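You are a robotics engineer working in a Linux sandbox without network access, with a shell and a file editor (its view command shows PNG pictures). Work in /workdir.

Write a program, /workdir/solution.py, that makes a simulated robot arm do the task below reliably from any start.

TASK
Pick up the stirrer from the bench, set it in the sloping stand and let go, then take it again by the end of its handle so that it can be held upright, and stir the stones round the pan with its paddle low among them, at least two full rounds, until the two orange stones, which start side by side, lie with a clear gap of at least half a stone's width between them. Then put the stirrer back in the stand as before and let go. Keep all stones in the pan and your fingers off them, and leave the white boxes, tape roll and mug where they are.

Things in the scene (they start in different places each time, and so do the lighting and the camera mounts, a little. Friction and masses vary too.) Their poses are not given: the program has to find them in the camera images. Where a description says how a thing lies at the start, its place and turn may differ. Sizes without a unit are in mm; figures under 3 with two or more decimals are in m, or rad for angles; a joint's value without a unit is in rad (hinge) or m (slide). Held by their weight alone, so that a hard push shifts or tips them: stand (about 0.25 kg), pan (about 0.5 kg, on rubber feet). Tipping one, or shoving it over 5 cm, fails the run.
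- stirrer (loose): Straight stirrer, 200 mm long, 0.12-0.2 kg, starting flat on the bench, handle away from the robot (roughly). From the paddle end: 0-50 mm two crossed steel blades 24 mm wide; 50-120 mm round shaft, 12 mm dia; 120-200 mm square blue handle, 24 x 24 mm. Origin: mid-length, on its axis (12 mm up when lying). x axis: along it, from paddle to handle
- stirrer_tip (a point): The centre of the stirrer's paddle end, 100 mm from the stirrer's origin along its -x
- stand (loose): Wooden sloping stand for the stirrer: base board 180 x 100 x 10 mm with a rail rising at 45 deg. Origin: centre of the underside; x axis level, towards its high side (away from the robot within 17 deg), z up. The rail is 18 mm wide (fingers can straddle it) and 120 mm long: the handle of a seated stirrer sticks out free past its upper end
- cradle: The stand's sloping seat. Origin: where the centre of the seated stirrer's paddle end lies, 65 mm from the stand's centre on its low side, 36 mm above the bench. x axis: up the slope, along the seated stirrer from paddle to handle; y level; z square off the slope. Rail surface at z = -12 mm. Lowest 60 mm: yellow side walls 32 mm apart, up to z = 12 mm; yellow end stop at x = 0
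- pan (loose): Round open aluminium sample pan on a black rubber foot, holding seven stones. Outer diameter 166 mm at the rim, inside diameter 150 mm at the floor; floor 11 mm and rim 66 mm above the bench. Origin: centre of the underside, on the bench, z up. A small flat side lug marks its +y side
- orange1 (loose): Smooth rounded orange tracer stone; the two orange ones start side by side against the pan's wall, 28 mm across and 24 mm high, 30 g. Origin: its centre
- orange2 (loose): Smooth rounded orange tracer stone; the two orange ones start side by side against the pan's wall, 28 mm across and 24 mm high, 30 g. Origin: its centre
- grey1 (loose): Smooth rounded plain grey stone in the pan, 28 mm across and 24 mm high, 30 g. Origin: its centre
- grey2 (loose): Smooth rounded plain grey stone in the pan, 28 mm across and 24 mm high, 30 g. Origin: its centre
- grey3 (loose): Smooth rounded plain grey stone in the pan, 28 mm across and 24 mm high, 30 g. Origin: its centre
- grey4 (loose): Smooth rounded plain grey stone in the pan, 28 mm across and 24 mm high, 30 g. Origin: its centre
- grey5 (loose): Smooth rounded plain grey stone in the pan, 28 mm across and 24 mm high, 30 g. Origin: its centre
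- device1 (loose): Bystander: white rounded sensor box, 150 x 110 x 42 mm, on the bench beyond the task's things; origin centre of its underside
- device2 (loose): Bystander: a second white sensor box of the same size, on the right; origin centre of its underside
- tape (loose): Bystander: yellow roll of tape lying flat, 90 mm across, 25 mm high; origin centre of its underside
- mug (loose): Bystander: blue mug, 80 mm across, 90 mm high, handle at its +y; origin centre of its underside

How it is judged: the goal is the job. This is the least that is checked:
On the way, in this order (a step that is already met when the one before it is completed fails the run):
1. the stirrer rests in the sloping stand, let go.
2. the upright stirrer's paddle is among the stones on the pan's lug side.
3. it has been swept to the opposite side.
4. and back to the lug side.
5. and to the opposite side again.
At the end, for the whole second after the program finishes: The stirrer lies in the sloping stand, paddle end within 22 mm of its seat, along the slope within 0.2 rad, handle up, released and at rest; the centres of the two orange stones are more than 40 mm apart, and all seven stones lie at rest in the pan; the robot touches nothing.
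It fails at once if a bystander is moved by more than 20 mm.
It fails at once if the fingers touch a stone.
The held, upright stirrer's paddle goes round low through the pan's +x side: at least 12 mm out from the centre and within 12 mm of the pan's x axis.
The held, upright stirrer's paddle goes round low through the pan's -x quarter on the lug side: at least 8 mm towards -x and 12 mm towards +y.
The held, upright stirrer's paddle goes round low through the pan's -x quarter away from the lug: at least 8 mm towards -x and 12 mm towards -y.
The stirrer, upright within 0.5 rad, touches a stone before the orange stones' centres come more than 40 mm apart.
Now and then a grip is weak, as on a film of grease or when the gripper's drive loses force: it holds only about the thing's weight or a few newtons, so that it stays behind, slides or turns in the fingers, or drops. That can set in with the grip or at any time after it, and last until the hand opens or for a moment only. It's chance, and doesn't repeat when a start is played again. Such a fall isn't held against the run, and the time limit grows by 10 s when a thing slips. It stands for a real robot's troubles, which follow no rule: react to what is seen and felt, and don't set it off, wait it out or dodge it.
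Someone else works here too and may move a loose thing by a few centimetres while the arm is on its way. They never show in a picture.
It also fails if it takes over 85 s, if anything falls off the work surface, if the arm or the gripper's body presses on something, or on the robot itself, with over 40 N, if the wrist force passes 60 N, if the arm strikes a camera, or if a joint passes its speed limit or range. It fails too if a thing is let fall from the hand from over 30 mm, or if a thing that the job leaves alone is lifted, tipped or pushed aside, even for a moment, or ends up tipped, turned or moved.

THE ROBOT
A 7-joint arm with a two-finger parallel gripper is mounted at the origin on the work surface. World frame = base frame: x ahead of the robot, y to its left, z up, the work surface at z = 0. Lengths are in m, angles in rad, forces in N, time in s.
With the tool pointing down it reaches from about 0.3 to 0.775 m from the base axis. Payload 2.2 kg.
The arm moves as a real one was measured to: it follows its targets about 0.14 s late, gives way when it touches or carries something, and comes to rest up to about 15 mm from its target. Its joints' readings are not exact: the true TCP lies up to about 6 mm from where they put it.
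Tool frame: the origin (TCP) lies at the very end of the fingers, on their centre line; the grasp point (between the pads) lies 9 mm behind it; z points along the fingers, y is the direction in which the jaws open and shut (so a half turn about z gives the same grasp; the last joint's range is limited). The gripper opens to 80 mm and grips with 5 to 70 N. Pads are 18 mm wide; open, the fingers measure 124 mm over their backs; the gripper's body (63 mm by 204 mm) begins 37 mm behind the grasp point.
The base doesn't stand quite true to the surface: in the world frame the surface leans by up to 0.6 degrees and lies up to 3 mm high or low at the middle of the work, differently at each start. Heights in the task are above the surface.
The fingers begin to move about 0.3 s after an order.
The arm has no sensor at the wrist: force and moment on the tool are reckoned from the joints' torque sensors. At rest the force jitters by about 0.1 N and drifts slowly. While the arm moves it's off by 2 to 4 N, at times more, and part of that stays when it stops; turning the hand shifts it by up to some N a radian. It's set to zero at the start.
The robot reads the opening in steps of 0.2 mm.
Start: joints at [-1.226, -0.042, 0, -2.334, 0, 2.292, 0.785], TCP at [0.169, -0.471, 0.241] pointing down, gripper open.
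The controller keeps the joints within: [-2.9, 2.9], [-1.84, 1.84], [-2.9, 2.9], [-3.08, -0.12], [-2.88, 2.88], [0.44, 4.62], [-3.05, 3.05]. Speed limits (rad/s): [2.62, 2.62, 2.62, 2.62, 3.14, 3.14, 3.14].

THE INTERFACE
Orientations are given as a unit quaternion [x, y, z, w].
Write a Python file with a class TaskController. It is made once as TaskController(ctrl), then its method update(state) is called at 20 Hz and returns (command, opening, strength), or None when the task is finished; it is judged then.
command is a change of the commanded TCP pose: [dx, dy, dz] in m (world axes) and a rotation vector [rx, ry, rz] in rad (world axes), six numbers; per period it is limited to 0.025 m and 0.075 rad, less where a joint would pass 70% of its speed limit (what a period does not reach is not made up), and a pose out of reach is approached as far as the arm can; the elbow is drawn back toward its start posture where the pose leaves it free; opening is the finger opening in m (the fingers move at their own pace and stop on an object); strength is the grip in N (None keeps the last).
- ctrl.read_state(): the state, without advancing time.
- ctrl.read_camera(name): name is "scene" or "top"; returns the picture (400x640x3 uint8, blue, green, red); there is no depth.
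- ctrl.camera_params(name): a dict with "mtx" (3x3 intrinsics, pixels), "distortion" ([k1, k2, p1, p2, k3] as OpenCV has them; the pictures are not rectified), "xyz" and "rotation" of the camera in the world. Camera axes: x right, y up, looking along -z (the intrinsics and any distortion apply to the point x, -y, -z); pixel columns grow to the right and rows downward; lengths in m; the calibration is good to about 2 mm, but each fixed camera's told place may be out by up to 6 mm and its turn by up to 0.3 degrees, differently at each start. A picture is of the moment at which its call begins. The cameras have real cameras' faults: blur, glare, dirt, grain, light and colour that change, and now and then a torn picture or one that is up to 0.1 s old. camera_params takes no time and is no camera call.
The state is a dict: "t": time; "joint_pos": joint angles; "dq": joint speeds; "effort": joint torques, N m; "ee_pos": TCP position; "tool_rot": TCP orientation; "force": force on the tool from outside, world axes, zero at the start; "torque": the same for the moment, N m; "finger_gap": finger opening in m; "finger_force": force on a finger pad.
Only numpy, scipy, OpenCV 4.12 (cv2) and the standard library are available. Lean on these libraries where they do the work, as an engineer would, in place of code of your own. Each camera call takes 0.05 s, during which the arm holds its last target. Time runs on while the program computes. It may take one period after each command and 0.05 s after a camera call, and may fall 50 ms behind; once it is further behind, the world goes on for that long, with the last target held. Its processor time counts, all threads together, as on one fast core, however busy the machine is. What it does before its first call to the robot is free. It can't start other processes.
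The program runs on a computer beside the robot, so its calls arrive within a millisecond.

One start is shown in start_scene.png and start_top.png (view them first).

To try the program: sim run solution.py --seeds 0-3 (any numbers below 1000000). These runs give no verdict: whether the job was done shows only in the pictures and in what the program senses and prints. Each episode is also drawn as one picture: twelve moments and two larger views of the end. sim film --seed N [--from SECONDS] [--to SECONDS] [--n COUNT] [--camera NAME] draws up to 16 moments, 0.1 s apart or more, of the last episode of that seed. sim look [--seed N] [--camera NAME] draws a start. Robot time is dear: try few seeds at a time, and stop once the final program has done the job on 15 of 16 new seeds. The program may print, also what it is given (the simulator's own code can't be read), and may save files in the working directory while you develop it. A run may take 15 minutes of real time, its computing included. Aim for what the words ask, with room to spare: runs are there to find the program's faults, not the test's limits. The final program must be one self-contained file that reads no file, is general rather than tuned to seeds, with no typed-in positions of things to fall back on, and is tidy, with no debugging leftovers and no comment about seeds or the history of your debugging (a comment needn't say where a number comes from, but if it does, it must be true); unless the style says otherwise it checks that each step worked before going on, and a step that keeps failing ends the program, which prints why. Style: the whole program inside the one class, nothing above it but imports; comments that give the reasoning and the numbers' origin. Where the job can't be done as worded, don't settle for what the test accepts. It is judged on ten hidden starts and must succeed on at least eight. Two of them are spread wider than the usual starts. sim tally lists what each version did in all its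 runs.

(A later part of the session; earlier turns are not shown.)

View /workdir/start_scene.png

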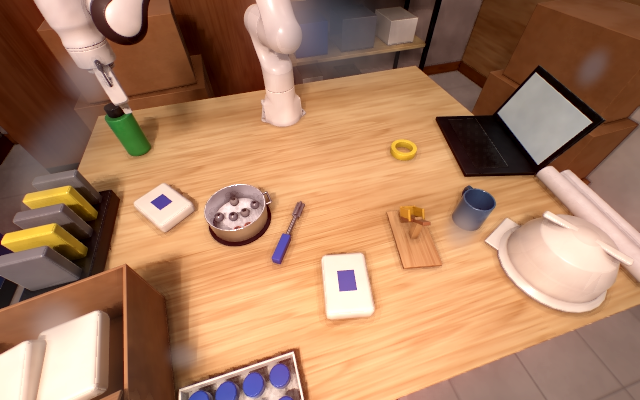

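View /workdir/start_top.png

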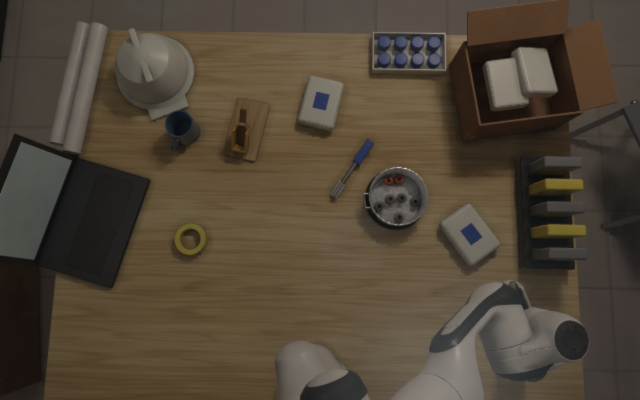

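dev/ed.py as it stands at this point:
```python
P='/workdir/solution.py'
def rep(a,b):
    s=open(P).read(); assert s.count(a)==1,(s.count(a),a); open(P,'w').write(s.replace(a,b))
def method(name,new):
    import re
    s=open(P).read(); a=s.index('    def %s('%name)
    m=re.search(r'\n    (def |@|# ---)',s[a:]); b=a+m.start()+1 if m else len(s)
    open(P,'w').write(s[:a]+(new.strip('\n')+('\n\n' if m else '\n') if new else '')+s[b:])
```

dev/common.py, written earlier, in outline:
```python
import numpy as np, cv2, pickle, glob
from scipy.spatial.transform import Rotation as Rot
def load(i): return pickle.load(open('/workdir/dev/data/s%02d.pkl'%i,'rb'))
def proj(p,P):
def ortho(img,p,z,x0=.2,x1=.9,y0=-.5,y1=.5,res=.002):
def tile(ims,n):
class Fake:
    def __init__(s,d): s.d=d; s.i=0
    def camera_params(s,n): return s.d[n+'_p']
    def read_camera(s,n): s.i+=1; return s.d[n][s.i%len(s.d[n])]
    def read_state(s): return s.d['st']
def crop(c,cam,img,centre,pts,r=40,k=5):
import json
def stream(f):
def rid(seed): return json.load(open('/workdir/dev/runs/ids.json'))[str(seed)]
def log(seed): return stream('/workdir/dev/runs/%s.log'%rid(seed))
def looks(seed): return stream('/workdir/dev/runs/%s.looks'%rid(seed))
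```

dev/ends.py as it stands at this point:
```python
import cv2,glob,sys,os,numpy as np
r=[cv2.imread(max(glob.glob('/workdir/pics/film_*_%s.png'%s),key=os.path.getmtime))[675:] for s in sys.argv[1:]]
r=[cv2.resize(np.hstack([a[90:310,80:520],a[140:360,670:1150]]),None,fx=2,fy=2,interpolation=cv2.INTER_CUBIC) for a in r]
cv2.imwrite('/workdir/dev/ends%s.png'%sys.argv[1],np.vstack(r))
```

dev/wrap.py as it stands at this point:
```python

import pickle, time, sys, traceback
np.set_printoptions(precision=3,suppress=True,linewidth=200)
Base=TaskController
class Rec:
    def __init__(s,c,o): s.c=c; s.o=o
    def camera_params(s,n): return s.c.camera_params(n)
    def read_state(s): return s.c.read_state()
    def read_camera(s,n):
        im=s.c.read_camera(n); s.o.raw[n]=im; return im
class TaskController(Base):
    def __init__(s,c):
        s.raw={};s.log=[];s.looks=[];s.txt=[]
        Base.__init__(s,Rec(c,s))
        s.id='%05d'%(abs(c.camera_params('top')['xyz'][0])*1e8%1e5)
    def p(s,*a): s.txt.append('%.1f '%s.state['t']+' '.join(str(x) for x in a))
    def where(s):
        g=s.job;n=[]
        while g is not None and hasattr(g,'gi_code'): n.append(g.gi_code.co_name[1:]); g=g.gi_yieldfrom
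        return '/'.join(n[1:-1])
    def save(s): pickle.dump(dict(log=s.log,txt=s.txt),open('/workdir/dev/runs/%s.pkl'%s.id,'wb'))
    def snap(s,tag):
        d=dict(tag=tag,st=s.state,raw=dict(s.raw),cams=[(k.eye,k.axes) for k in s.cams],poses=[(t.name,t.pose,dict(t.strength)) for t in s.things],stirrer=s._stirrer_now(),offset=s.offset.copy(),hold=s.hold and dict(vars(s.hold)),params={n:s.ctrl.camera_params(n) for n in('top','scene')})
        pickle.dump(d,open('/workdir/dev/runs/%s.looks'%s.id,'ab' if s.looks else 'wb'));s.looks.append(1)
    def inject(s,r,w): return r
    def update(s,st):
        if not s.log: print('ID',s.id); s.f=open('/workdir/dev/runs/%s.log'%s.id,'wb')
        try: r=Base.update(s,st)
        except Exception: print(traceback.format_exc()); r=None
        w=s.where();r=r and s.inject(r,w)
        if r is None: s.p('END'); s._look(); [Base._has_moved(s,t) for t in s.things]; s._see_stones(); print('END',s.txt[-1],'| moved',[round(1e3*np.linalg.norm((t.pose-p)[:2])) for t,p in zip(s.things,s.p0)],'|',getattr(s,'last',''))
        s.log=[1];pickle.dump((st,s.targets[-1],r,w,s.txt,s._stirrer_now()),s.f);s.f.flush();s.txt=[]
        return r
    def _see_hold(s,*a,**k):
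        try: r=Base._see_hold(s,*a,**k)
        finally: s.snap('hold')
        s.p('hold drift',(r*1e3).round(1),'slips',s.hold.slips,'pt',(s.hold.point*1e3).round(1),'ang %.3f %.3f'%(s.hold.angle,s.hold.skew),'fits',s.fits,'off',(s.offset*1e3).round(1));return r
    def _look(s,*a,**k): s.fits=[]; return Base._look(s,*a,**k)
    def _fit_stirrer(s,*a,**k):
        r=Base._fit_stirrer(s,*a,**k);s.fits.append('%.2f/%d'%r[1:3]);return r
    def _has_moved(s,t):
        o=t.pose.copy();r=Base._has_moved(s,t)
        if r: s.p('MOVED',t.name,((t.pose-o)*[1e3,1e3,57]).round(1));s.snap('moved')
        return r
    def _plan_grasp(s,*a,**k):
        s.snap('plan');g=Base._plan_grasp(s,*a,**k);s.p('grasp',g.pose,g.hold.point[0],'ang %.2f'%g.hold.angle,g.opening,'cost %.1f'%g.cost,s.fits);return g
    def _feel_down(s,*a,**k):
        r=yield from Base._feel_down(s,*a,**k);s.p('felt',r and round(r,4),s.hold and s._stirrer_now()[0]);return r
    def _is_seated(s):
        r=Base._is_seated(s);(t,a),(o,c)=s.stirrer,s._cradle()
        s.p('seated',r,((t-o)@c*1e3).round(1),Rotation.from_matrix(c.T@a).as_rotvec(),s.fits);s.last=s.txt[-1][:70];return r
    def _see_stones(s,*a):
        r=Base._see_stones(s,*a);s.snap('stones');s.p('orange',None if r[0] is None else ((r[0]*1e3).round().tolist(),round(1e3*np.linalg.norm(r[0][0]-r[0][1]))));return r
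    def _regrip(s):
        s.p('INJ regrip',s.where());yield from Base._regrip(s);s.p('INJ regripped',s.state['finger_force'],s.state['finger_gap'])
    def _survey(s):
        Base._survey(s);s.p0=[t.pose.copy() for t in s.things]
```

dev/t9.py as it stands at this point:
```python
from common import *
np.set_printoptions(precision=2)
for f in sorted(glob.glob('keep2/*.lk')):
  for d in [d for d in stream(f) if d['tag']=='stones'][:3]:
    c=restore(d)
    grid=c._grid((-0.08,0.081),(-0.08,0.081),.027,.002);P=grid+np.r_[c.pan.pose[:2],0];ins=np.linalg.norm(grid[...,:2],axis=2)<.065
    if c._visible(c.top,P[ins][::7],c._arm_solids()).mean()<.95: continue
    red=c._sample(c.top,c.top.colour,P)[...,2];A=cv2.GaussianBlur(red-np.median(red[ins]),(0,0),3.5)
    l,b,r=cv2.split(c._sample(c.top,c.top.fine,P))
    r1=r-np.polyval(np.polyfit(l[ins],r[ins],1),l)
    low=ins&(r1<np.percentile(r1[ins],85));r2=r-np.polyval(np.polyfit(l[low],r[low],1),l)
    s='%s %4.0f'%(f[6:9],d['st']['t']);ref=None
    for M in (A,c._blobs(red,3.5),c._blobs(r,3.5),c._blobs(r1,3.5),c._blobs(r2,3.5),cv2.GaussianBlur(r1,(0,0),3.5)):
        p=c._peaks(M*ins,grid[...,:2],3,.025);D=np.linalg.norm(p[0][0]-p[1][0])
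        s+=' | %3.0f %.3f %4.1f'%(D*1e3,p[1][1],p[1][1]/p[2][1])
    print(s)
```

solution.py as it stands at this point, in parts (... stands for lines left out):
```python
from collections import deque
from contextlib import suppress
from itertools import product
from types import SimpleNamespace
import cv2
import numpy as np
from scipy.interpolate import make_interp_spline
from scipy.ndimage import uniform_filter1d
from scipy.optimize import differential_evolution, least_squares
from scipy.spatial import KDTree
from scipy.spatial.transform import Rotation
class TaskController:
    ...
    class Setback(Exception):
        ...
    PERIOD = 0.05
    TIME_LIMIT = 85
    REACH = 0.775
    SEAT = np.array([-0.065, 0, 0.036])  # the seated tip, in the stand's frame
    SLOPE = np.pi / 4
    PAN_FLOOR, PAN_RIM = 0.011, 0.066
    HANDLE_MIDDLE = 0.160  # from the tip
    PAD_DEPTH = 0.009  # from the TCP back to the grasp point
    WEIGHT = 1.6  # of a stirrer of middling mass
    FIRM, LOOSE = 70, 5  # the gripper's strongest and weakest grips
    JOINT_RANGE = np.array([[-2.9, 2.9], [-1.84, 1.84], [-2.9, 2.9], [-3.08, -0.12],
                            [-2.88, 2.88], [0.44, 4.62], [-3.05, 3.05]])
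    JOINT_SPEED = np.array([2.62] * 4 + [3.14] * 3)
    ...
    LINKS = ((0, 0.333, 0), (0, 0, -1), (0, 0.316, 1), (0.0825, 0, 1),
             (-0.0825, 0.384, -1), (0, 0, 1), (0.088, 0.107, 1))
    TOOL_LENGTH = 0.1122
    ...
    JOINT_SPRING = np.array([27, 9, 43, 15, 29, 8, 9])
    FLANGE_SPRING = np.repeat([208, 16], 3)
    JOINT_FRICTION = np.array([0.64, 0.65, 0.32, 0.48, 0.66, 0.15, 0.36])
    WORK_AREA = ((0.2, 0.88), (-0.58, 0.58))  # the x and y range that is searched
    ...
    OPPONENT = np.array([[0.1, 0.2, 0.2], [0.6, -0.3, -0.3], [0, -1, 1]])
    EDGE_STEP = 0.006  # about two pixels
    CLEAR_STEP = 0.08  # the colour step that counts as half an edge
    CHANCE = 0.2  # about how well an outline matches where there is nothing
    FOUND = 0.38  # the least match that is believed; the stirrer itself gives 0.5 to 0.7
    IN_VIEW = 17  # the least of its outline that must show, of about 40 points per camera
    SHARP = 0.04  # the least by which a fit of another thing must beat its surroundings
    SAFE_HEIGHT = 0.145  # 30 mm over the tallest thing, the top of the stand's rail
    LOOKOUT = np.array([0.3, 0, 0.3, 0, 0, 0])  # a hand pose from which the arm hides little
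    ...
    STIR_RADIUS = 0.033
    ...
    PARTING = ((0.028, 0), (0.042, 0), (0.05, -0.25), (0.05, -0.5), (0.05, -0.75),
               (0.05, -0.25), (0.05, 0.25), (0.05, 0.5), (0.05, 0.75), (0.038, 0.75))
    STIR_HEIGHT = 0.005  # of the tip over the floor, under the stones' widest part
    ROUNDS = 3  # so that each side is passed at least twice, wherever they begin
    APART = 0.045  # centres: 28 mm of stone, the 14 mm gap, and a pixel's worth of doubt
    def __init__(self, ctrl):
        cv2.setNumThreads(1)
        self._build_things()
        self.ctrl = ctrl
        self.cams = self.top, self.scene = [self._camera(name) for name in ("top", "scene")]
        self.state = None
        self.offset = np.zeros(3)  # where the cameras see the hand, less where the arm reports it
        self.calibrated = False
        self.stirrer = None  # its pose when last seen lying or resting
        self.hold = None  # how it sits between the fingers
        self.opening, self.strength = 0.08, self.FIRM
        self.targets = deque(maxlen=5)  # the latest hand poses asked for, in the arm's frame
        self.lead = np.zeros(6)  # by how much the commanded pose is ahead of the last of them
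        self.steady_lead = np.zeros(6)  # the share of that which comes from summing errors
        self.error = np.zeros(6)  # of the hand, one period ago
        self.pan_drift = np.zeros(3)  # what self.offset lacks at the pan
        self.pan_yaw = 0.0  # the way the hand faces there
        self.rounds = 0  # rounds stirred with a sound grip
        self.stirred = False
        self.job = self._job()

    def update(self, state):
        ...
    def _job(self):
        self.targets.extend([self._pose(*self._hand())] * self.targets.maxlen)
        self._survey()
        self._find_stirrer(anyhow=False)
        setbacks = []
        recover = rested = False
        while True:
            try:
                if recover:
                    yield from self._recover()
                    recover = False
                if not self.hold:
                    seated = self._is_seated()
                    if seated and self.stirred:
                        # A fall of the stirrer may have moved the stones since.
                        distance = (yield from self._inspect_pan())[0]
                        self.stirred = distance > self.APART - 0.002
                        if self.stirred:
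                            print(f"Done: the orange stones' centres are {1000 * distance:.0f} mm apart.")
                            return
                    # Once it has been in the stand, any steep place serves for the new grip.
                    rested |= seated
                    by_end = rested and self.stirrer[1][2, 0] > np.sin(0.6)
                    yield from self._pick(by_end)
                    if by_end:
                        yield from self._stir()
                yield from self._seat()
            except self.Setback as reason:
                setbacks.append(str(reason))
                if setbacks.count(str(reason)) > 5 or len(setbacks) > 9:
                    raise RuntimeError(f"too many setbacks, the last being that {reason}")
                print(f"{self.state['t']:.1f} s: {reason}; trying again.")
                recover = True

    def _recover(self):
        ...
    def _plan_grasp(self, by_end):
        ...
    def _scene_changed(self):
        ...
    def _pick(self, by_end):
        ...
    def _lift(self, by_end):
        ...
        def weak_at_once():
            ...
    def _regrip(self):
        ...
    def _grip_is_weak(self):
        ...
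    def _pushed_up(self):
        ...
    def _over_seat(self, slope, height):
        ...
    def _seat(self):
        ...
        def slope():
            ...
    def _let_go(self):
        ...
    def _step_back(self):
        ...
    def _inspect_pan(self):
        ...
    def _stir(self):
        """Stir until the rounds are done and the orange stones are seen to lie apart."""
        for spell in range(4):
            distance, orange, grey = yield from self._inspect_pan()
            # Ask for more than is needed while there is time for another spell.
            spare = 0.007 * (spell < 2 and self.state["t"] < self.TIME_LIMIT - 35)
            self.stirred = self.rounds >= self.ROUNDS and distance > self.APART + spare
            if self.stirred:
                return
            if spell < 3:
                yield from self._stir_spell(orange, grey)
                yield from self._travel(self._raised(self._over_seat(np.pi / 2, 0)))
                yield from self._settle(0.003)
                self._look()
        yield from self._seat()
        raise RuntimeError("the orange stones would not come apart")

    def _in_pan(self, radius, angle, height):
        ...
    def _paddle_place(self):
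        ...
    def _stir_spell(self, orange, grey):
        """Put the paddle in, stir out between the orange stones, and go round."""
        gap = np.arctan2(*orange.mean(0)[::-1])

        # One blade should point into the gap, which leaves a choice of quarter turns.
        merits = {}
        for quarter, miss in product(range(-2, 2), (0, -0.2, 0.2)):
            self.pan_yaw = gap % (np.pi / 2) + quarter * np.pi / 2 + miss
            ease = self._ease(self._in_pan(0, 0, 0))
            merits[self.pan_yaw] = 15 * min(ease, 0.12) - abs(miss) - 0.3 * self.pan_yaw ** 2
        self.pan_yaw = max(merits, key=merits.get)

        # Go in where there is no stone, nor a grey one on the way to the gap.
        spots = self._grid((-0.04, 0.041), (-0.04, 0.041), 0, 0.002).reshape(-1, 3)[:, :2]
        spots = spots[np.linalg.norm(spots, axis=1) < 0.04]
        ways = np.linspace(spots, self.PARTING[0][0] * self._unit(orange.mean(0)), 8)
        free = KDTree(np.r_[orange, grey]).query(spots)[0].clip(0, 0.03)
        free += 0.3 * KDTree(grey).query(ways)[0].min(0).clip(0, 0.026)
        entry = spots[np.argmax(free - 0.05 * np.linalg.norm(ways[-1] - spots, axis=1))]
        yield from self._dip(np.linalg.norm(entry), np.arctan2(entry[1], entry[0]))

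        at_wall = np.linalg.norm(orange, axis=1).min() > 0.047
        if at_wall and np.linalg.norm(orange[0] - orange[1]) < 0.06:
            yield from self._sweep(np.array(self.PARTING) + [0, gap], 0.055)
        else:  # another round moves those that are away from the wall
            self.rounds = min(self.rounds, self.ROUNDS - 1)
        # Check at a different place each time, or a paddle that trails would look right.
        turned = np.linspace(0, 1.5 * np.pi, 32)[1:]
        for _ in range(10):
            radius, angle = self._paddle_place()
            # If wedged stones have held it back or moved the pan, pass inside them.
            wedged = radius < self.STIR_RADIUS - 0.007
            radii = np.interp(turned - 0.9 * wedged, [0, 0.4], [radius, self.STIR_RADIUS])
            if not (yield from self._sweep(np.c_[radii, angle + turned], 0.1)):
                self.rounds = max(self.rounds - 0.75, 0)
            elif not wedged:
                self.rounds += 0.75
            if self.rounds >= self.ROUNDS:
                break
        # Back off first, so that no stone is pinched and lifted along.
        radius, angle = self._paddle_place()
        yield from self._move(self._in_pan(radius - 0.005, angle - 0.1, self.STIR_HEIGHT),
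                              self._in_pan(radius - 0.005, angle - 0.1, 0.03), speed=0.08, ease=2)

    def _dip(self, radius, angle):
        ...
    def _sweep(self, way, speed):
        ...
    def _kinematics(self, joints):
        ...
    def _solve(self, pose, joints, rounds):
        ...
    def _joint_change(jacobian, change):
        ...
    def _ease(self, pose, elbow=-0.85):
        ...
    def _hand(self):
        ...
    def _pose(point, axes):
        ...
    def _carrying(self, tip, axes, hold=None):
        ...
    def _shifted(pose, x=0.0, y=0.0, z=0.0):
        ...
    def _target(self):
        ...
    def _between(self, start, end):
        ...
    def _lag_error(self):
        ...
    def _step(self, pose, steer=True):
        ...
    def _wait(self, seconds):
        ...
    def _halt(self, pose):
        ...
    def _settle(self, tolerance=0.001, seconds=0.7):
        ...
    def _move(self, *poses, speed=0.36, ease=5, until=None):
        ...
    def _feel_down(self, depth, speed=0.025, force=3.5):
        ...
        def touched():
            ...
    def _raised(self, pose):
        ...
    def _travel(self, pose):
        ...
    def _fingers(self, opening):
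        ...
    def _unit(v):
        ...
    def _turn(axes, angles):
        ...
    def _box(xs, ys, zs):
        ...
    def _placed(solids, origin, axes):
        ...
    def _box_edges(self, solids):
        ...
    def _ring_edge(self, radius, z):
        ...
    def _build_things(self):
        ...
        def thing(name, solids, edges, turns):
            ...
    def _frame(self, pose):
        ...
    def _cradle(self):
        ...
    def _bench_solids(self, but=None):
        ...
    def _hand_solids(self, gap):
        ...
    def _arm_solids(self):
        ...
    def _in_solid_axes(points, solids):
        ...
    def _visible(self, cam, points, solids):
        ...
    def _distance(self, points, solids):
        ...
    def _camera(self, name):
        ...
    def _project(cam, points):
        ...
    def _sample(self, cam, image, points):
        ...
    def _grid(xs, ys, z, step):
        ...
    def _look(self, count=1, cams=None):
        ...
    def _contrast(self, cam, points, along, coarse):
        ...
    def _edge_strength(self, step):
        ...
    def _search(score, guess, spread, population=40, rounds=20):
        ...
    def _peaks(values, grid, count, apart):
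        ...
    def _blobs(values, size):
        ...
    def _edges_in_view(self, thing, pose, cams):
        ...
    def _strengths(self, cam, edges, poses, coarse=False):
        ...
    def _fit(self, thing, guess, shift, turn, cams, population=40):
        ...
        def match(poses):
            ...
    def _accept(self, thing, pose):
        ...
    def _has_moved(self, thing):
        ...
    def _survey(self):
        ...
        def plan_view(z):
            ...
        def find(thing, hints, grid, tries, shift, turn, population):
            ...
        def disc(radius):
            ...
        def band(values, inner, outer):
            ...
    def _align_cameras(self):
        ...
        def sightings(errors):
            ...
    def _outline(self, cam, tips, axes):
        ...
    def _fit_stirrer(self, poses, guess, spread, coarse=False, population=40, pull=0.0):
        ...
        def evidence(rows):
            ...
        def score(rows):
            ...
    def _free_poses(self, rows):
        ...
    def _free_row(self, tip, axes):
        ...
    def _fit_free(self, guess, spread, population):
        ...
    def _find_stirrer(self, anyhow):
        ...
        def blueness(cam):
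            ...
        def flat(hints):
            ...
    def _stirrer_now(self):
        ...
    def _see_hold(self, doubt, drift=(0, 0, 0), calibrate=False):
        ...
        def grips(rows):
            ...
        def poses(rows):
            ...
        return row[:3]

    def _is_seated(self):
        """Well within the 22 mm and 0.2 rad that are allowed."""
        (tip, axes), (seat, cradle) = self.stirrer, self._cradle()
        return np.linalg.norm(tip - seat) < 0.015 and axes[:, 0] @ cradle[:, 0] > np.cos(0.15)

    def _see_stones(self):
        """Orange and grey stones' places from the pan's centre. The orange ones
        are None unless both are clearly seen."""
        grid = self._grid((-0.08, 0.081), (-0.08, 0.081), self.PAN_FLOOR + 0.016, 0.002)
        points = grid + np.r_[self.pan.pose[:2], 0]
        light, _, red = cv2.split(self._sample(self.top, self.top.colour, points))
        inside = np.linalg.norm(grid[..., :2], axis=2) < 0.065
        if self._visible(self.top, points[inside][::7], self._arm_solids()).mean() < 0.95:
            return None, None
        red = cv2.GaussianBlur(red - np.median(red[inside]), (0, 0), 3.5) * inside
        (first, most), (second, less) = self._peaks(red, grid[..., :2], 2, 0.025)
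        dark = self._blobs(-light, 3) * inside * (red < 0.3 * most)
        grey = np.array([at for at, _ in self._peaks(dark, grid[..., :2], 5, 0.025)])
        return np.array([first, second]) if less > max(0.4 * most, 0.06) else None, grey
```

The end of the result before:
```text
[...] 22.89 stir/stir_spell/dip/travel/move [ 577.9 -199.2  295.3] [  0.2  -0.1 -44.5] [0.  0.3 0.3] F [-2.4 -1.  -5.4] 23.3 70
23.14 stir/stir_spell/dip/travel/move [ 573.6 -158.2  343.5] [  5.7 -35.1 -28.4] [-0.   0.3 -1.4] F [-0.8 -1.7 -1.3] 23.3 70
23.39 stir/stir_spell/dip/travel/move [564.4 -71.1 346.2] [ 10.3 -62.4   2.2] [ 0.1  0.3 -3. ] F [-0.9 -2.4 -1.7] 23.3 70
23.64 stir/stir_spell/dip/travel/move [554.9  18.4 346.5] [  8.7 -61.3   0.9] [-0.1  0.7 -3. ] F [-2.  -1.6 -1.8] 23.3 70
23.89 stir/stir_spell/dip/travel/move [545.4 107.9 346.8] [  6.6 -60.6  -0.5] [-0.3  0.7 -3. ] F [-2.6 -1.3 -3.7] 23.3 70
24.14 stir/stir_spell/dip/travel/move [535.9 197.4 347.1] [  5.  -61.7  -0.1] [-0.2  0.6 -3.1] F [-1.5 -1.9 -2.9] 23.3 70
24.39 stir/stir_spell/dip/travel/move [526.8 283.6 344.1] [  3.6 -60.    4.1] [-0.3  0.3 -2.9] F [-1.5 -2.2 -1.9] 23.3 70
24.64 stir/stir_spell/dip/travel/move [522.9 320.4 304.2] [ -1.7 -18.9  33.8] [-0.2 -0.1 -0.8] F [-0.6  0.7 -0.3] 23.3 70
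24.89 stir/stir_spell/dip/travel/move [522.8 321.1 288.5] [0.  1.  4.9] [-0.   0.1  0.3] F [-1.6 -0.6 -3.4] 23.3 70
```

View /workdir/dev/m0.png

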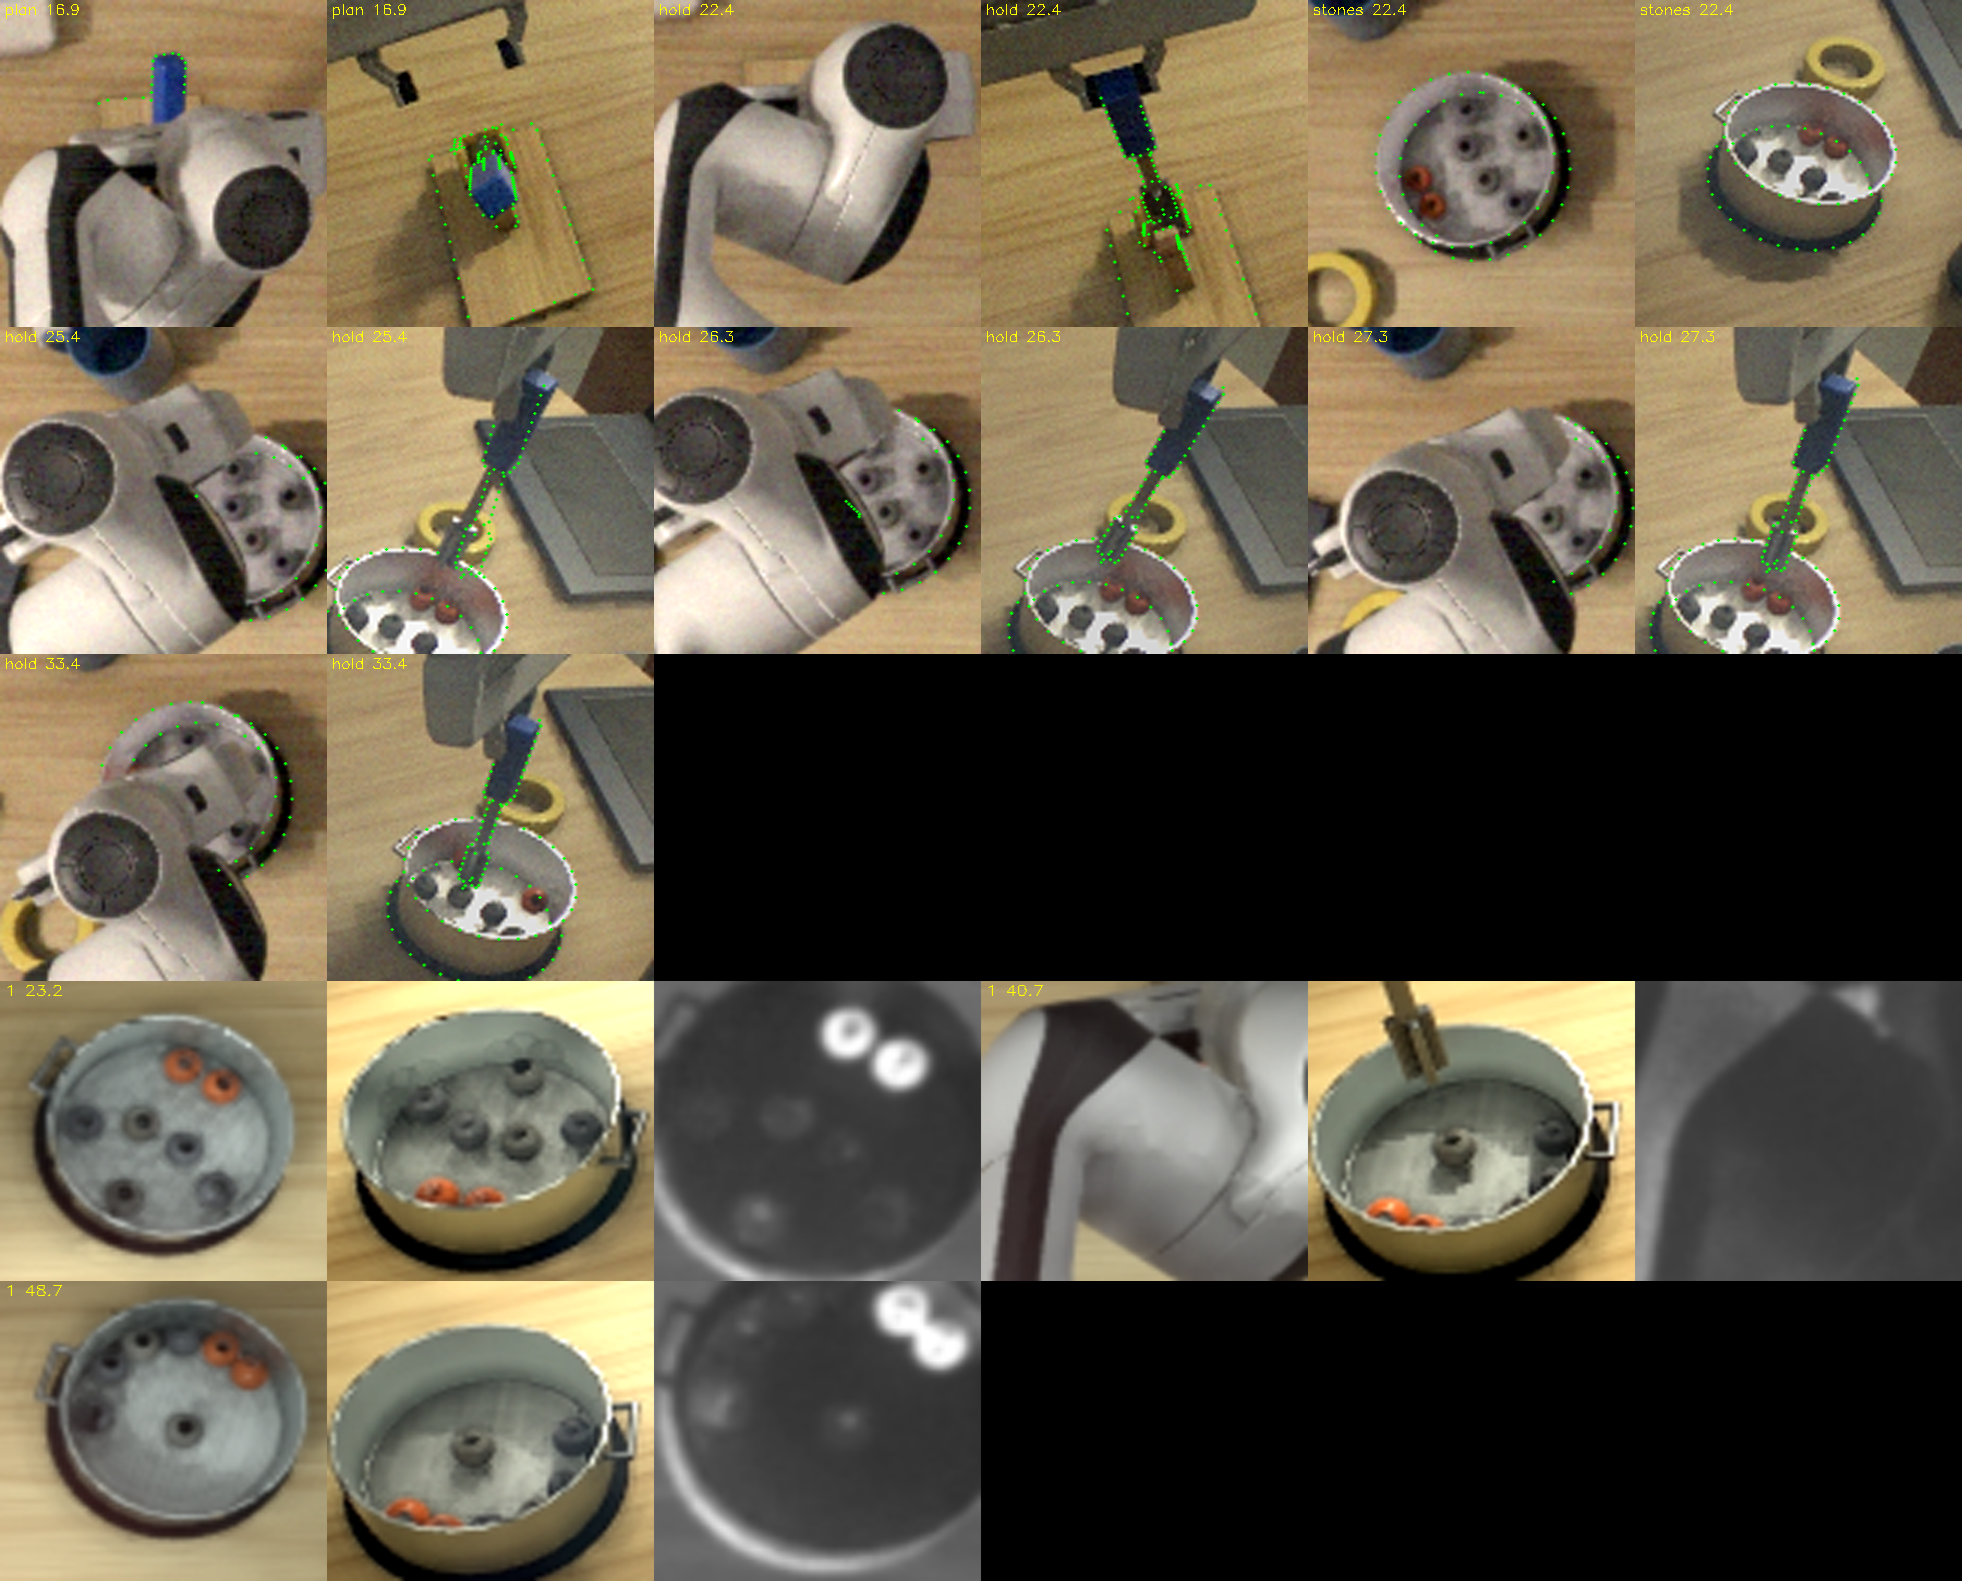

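```bash
cd /workdir/dev; export OMP_NUM_THREADS=1; python3 - <<'E'
from ed import *
method('_see_stones','''
    def _see_stones(self):
        """Orange and grey stones' places from the pan's centre. The orange ones
        are None unless both are clearly seen."""
        grid = self._grid((-0.08, 0.081), (-0.08, 0.081), self.PAN_FLOOR + 0.016, 0.002)
        points, places = grid + np.r_[self.pan.pose[:2], 0], grid[..., :2]
        inside = np.linalg.norm(places, axis=2) < 0.065
        if self._visible(self.top, points[inside][::7], self._arm_solids()).mean() < 0.95:
            return None, None
        # Under a colour cast, grey's redness follows its brightness. Take that trend
        # away, fitted to all but the reddest 15%: the orange stones cover 9%.
        light, _, red = cv2.split(self._sample(self.top, self.top.fine, points))
        plain = inside
        for _ in range(2):
            excess = red - np.polyval(np.polyfit(light[plain], red[plain], 1), light)
            plain = inside & (excess < np.percentile(excess[inside], 85))
        spots, values = zip(*self._peaks(self._blobs(excess, 3.5) * inside, places, 3, 0.025))
        orange = np.array(spots[:2])
        dark = self._blobs(-light, 3) * inside * (KDTree(orange).query(places)[0] > 0.02)
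        grey = np.array([at for at, _ in self._peaks(dark, places, 5, 0.025)])
        # A smear on the lens may dim either one, so compare them only with the runner-up.
        return orange if values[1] > max(2 * values[2], 0.01) else None, grey
''')
rep("        self.stirred = False\n","")
rep('''                    if seated and self.stirred:
''','''                    if seated and self.rounds >= self.ROUNDS:
''')
rep('''                        self.stirred = distance > self.APART - 0.002
                        if self.stirred:
''','''                        if distance > self.APART - 0.002:
''')
rep('''            self.stirred = self.rounds >= self.ROUNDS and distance > self.APART + spare
            if self.stirred:
                return
            if spell < 3:
''','''            if self.rounds >= self.ROUNDS and distance > self.APART + spare:
                return
            if spell < 3:
''')
s=open('wrap.py').read().replace("    def inject(s,r,w)","    stirred=property(lambda s:s.rounds>=3)\n    def inject(s,r,w)");open('wrap.py','w').write(s)
E
cat > t10.py <<'E'
from common import *
ims=[]
for f in sorted(glob.glob('keep2/*.lk')):
  n=0
  for d in [d for d in stream(f) if d['tag']=='stones']:
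    c=restore(d);o,g=c._see_stones()
    if g is None or n==2: continue
    n+=1
    if o is None: print('NONE',f,d['st']['t']);continue
    im=ortho(d['raw']['top'],dict(d['params']['top'],xyz=c.top.eye,mtx=c.top.mtx,rotation=Rot.from_matrix(c.top.axes@np.diag([1,-1,-1])).as_quat()),.027,c.pan.pose[0]-.09,c.pan.pose[0]+.09,c.pan.pose[1]-.09,c.pan.pose[1]+.09,.001)[:180,:180].astype(float)
    im=(im*130/np.median(im)).clip(0,255).astype(np.uint8)
    for P,col in((o,(0,255,255)),(g,(0,255,0))):
        for p in P: cv2.circle(im,(int(90-p[1]*1e3),int(90-p[0]*1e3)),3,col,-1)
    ims.append(im)
cv2.imwrite('m0.png',tile(ims,10))
E
python3 t10.py
```

View /workdir/dev/m0.png

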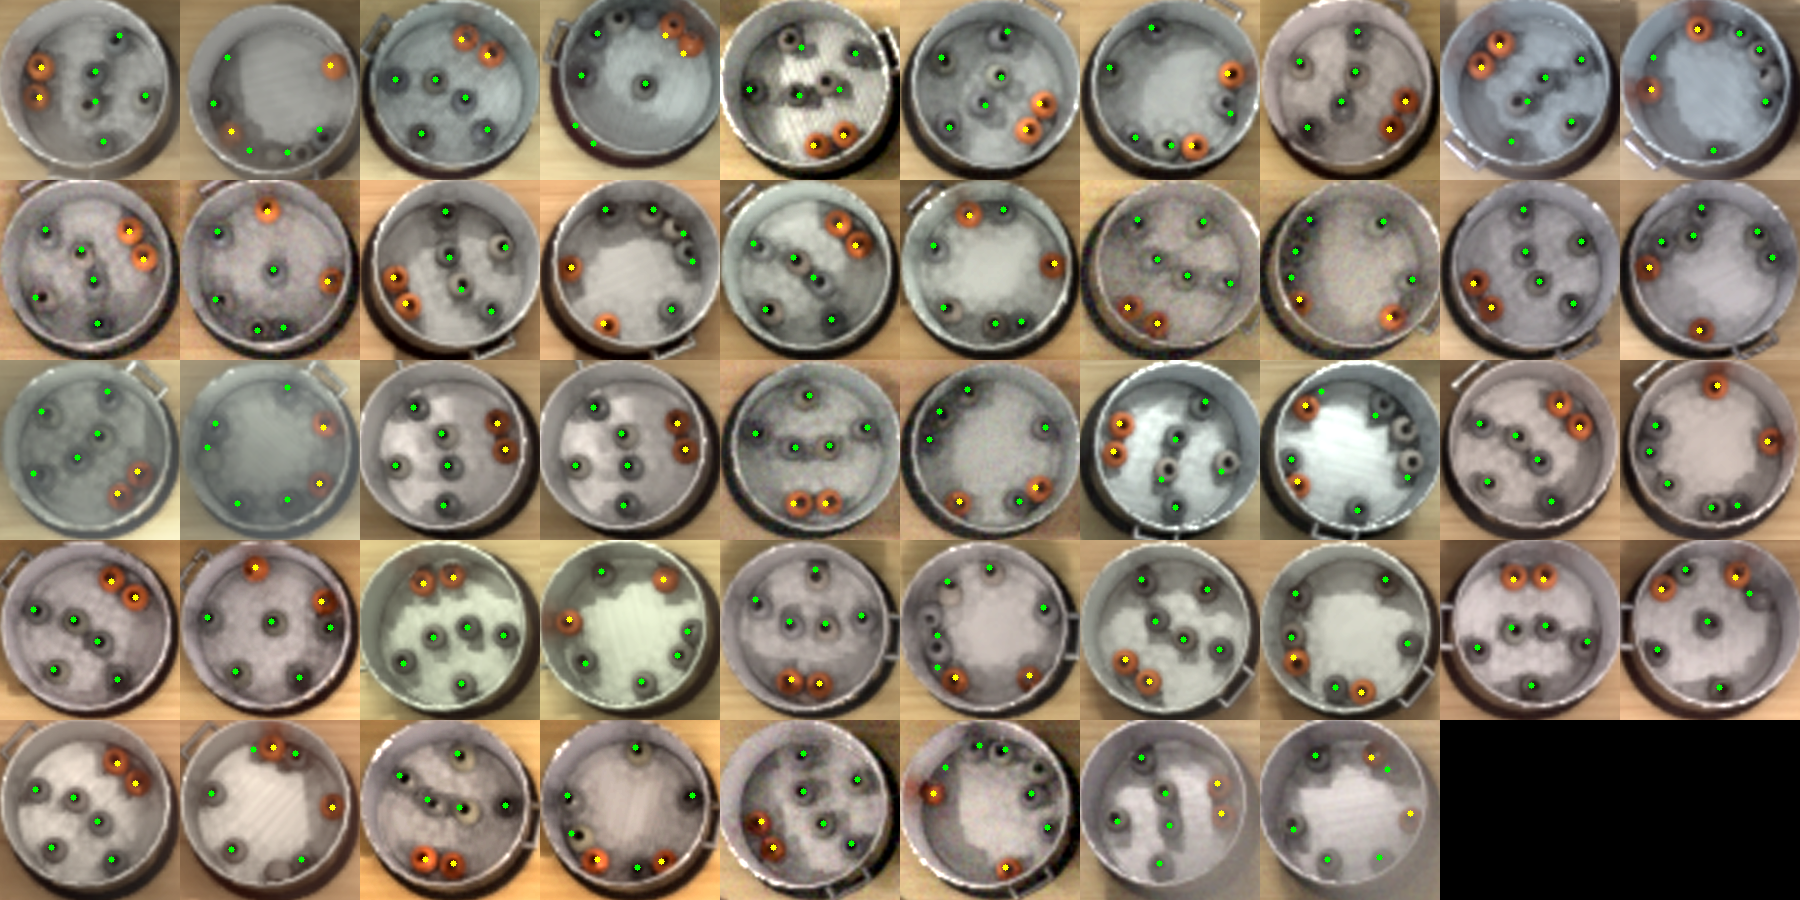

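```bash
cd /workdir/dev; export OMP_NUM_THREADS=1; python3 - <<'E'
from common import *
r=[]
for f in sorted(glob.glob('keep2/*.lk')):
    d=[d for d in stream(f) if d['tag']=='stones'][0];o,g=restore(d)._see_stones()
    if o is not None: r.append(round(np.linalg.norm(o,axis=1).min()*1e3))
print(sorted(r))
E
```

```text
[49, 51, 51, 52, 52, 52, 52, 52, 52, 53, 53, 53, 53, 53, 53, 54, 54, 55, 55, 55, 56, 56, 56, 56, 57]
```

```bash
cd /workdir/dev; python3 - <<'E'
from ed import *
rep("axis=1).min() > 0.047","axis=1).min() > 0.044")
E
cd ..; md5sum solution.py; cp solution.py dev/v_cand2.py; sim run solution.py --seeds 300-303 | sed 's/(forces smoothed[^)]*)//' | tee dev/g1.txt; python3 dev/ends.py 300 301 302 303
```

View /workdir/dev/ends300.png

```text
7c19d3742867e7927617d05013c4f395  solution.py
seed 300: ran (52.68 s, 3.98 s of it while the program computed)
  peaks : {'wrist_N': 5.65, 'joint_speed': 0.61}; upsets: ['stirrer was moved 15 mm at 3.3 s']
  printed:
    Done: the orange stones' centres are 78 mm apart.
seed 301: ran (50.83 s, 4.03 s of it while the program computed)
  peaks : {'wrist_N': 5.92, 'joint_speed': 0.63}; upsets: ['stirrer was moved 23 mm at 2.9 s']
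  printed:
    Done: the orange stones' centres are 76 mm apart.
seed 302: ran (52.74 s, 4.49 s of it while the program computed)
  peaks : {'wrist_N': 6.21, 'joint_speed': 0.61}; upsets: ['stirrer was moved 35 mm at 3.1 s']
  printed:
    Done: the orange stones' centres are 68 mm apart.
seed 303: ran (52.13 s, 4.08 s of it while the program computed)
  peaks : {'wrist_N': 11.99, 'joint_speed': 0.6}
  printed:
    Done: the orange stones' centres are 68 mm apart.
seed 300 drawn, picture: /workdir/pics/film_77_300.png
seed 301 drawn, picture: /workdir/pics/film_77_301.png
seed 302 drawn, picture: /workdir/pics/film_77_302.png
seed 303 drawn, picture: /workdir/pics/film_77_303.png
4 run
```

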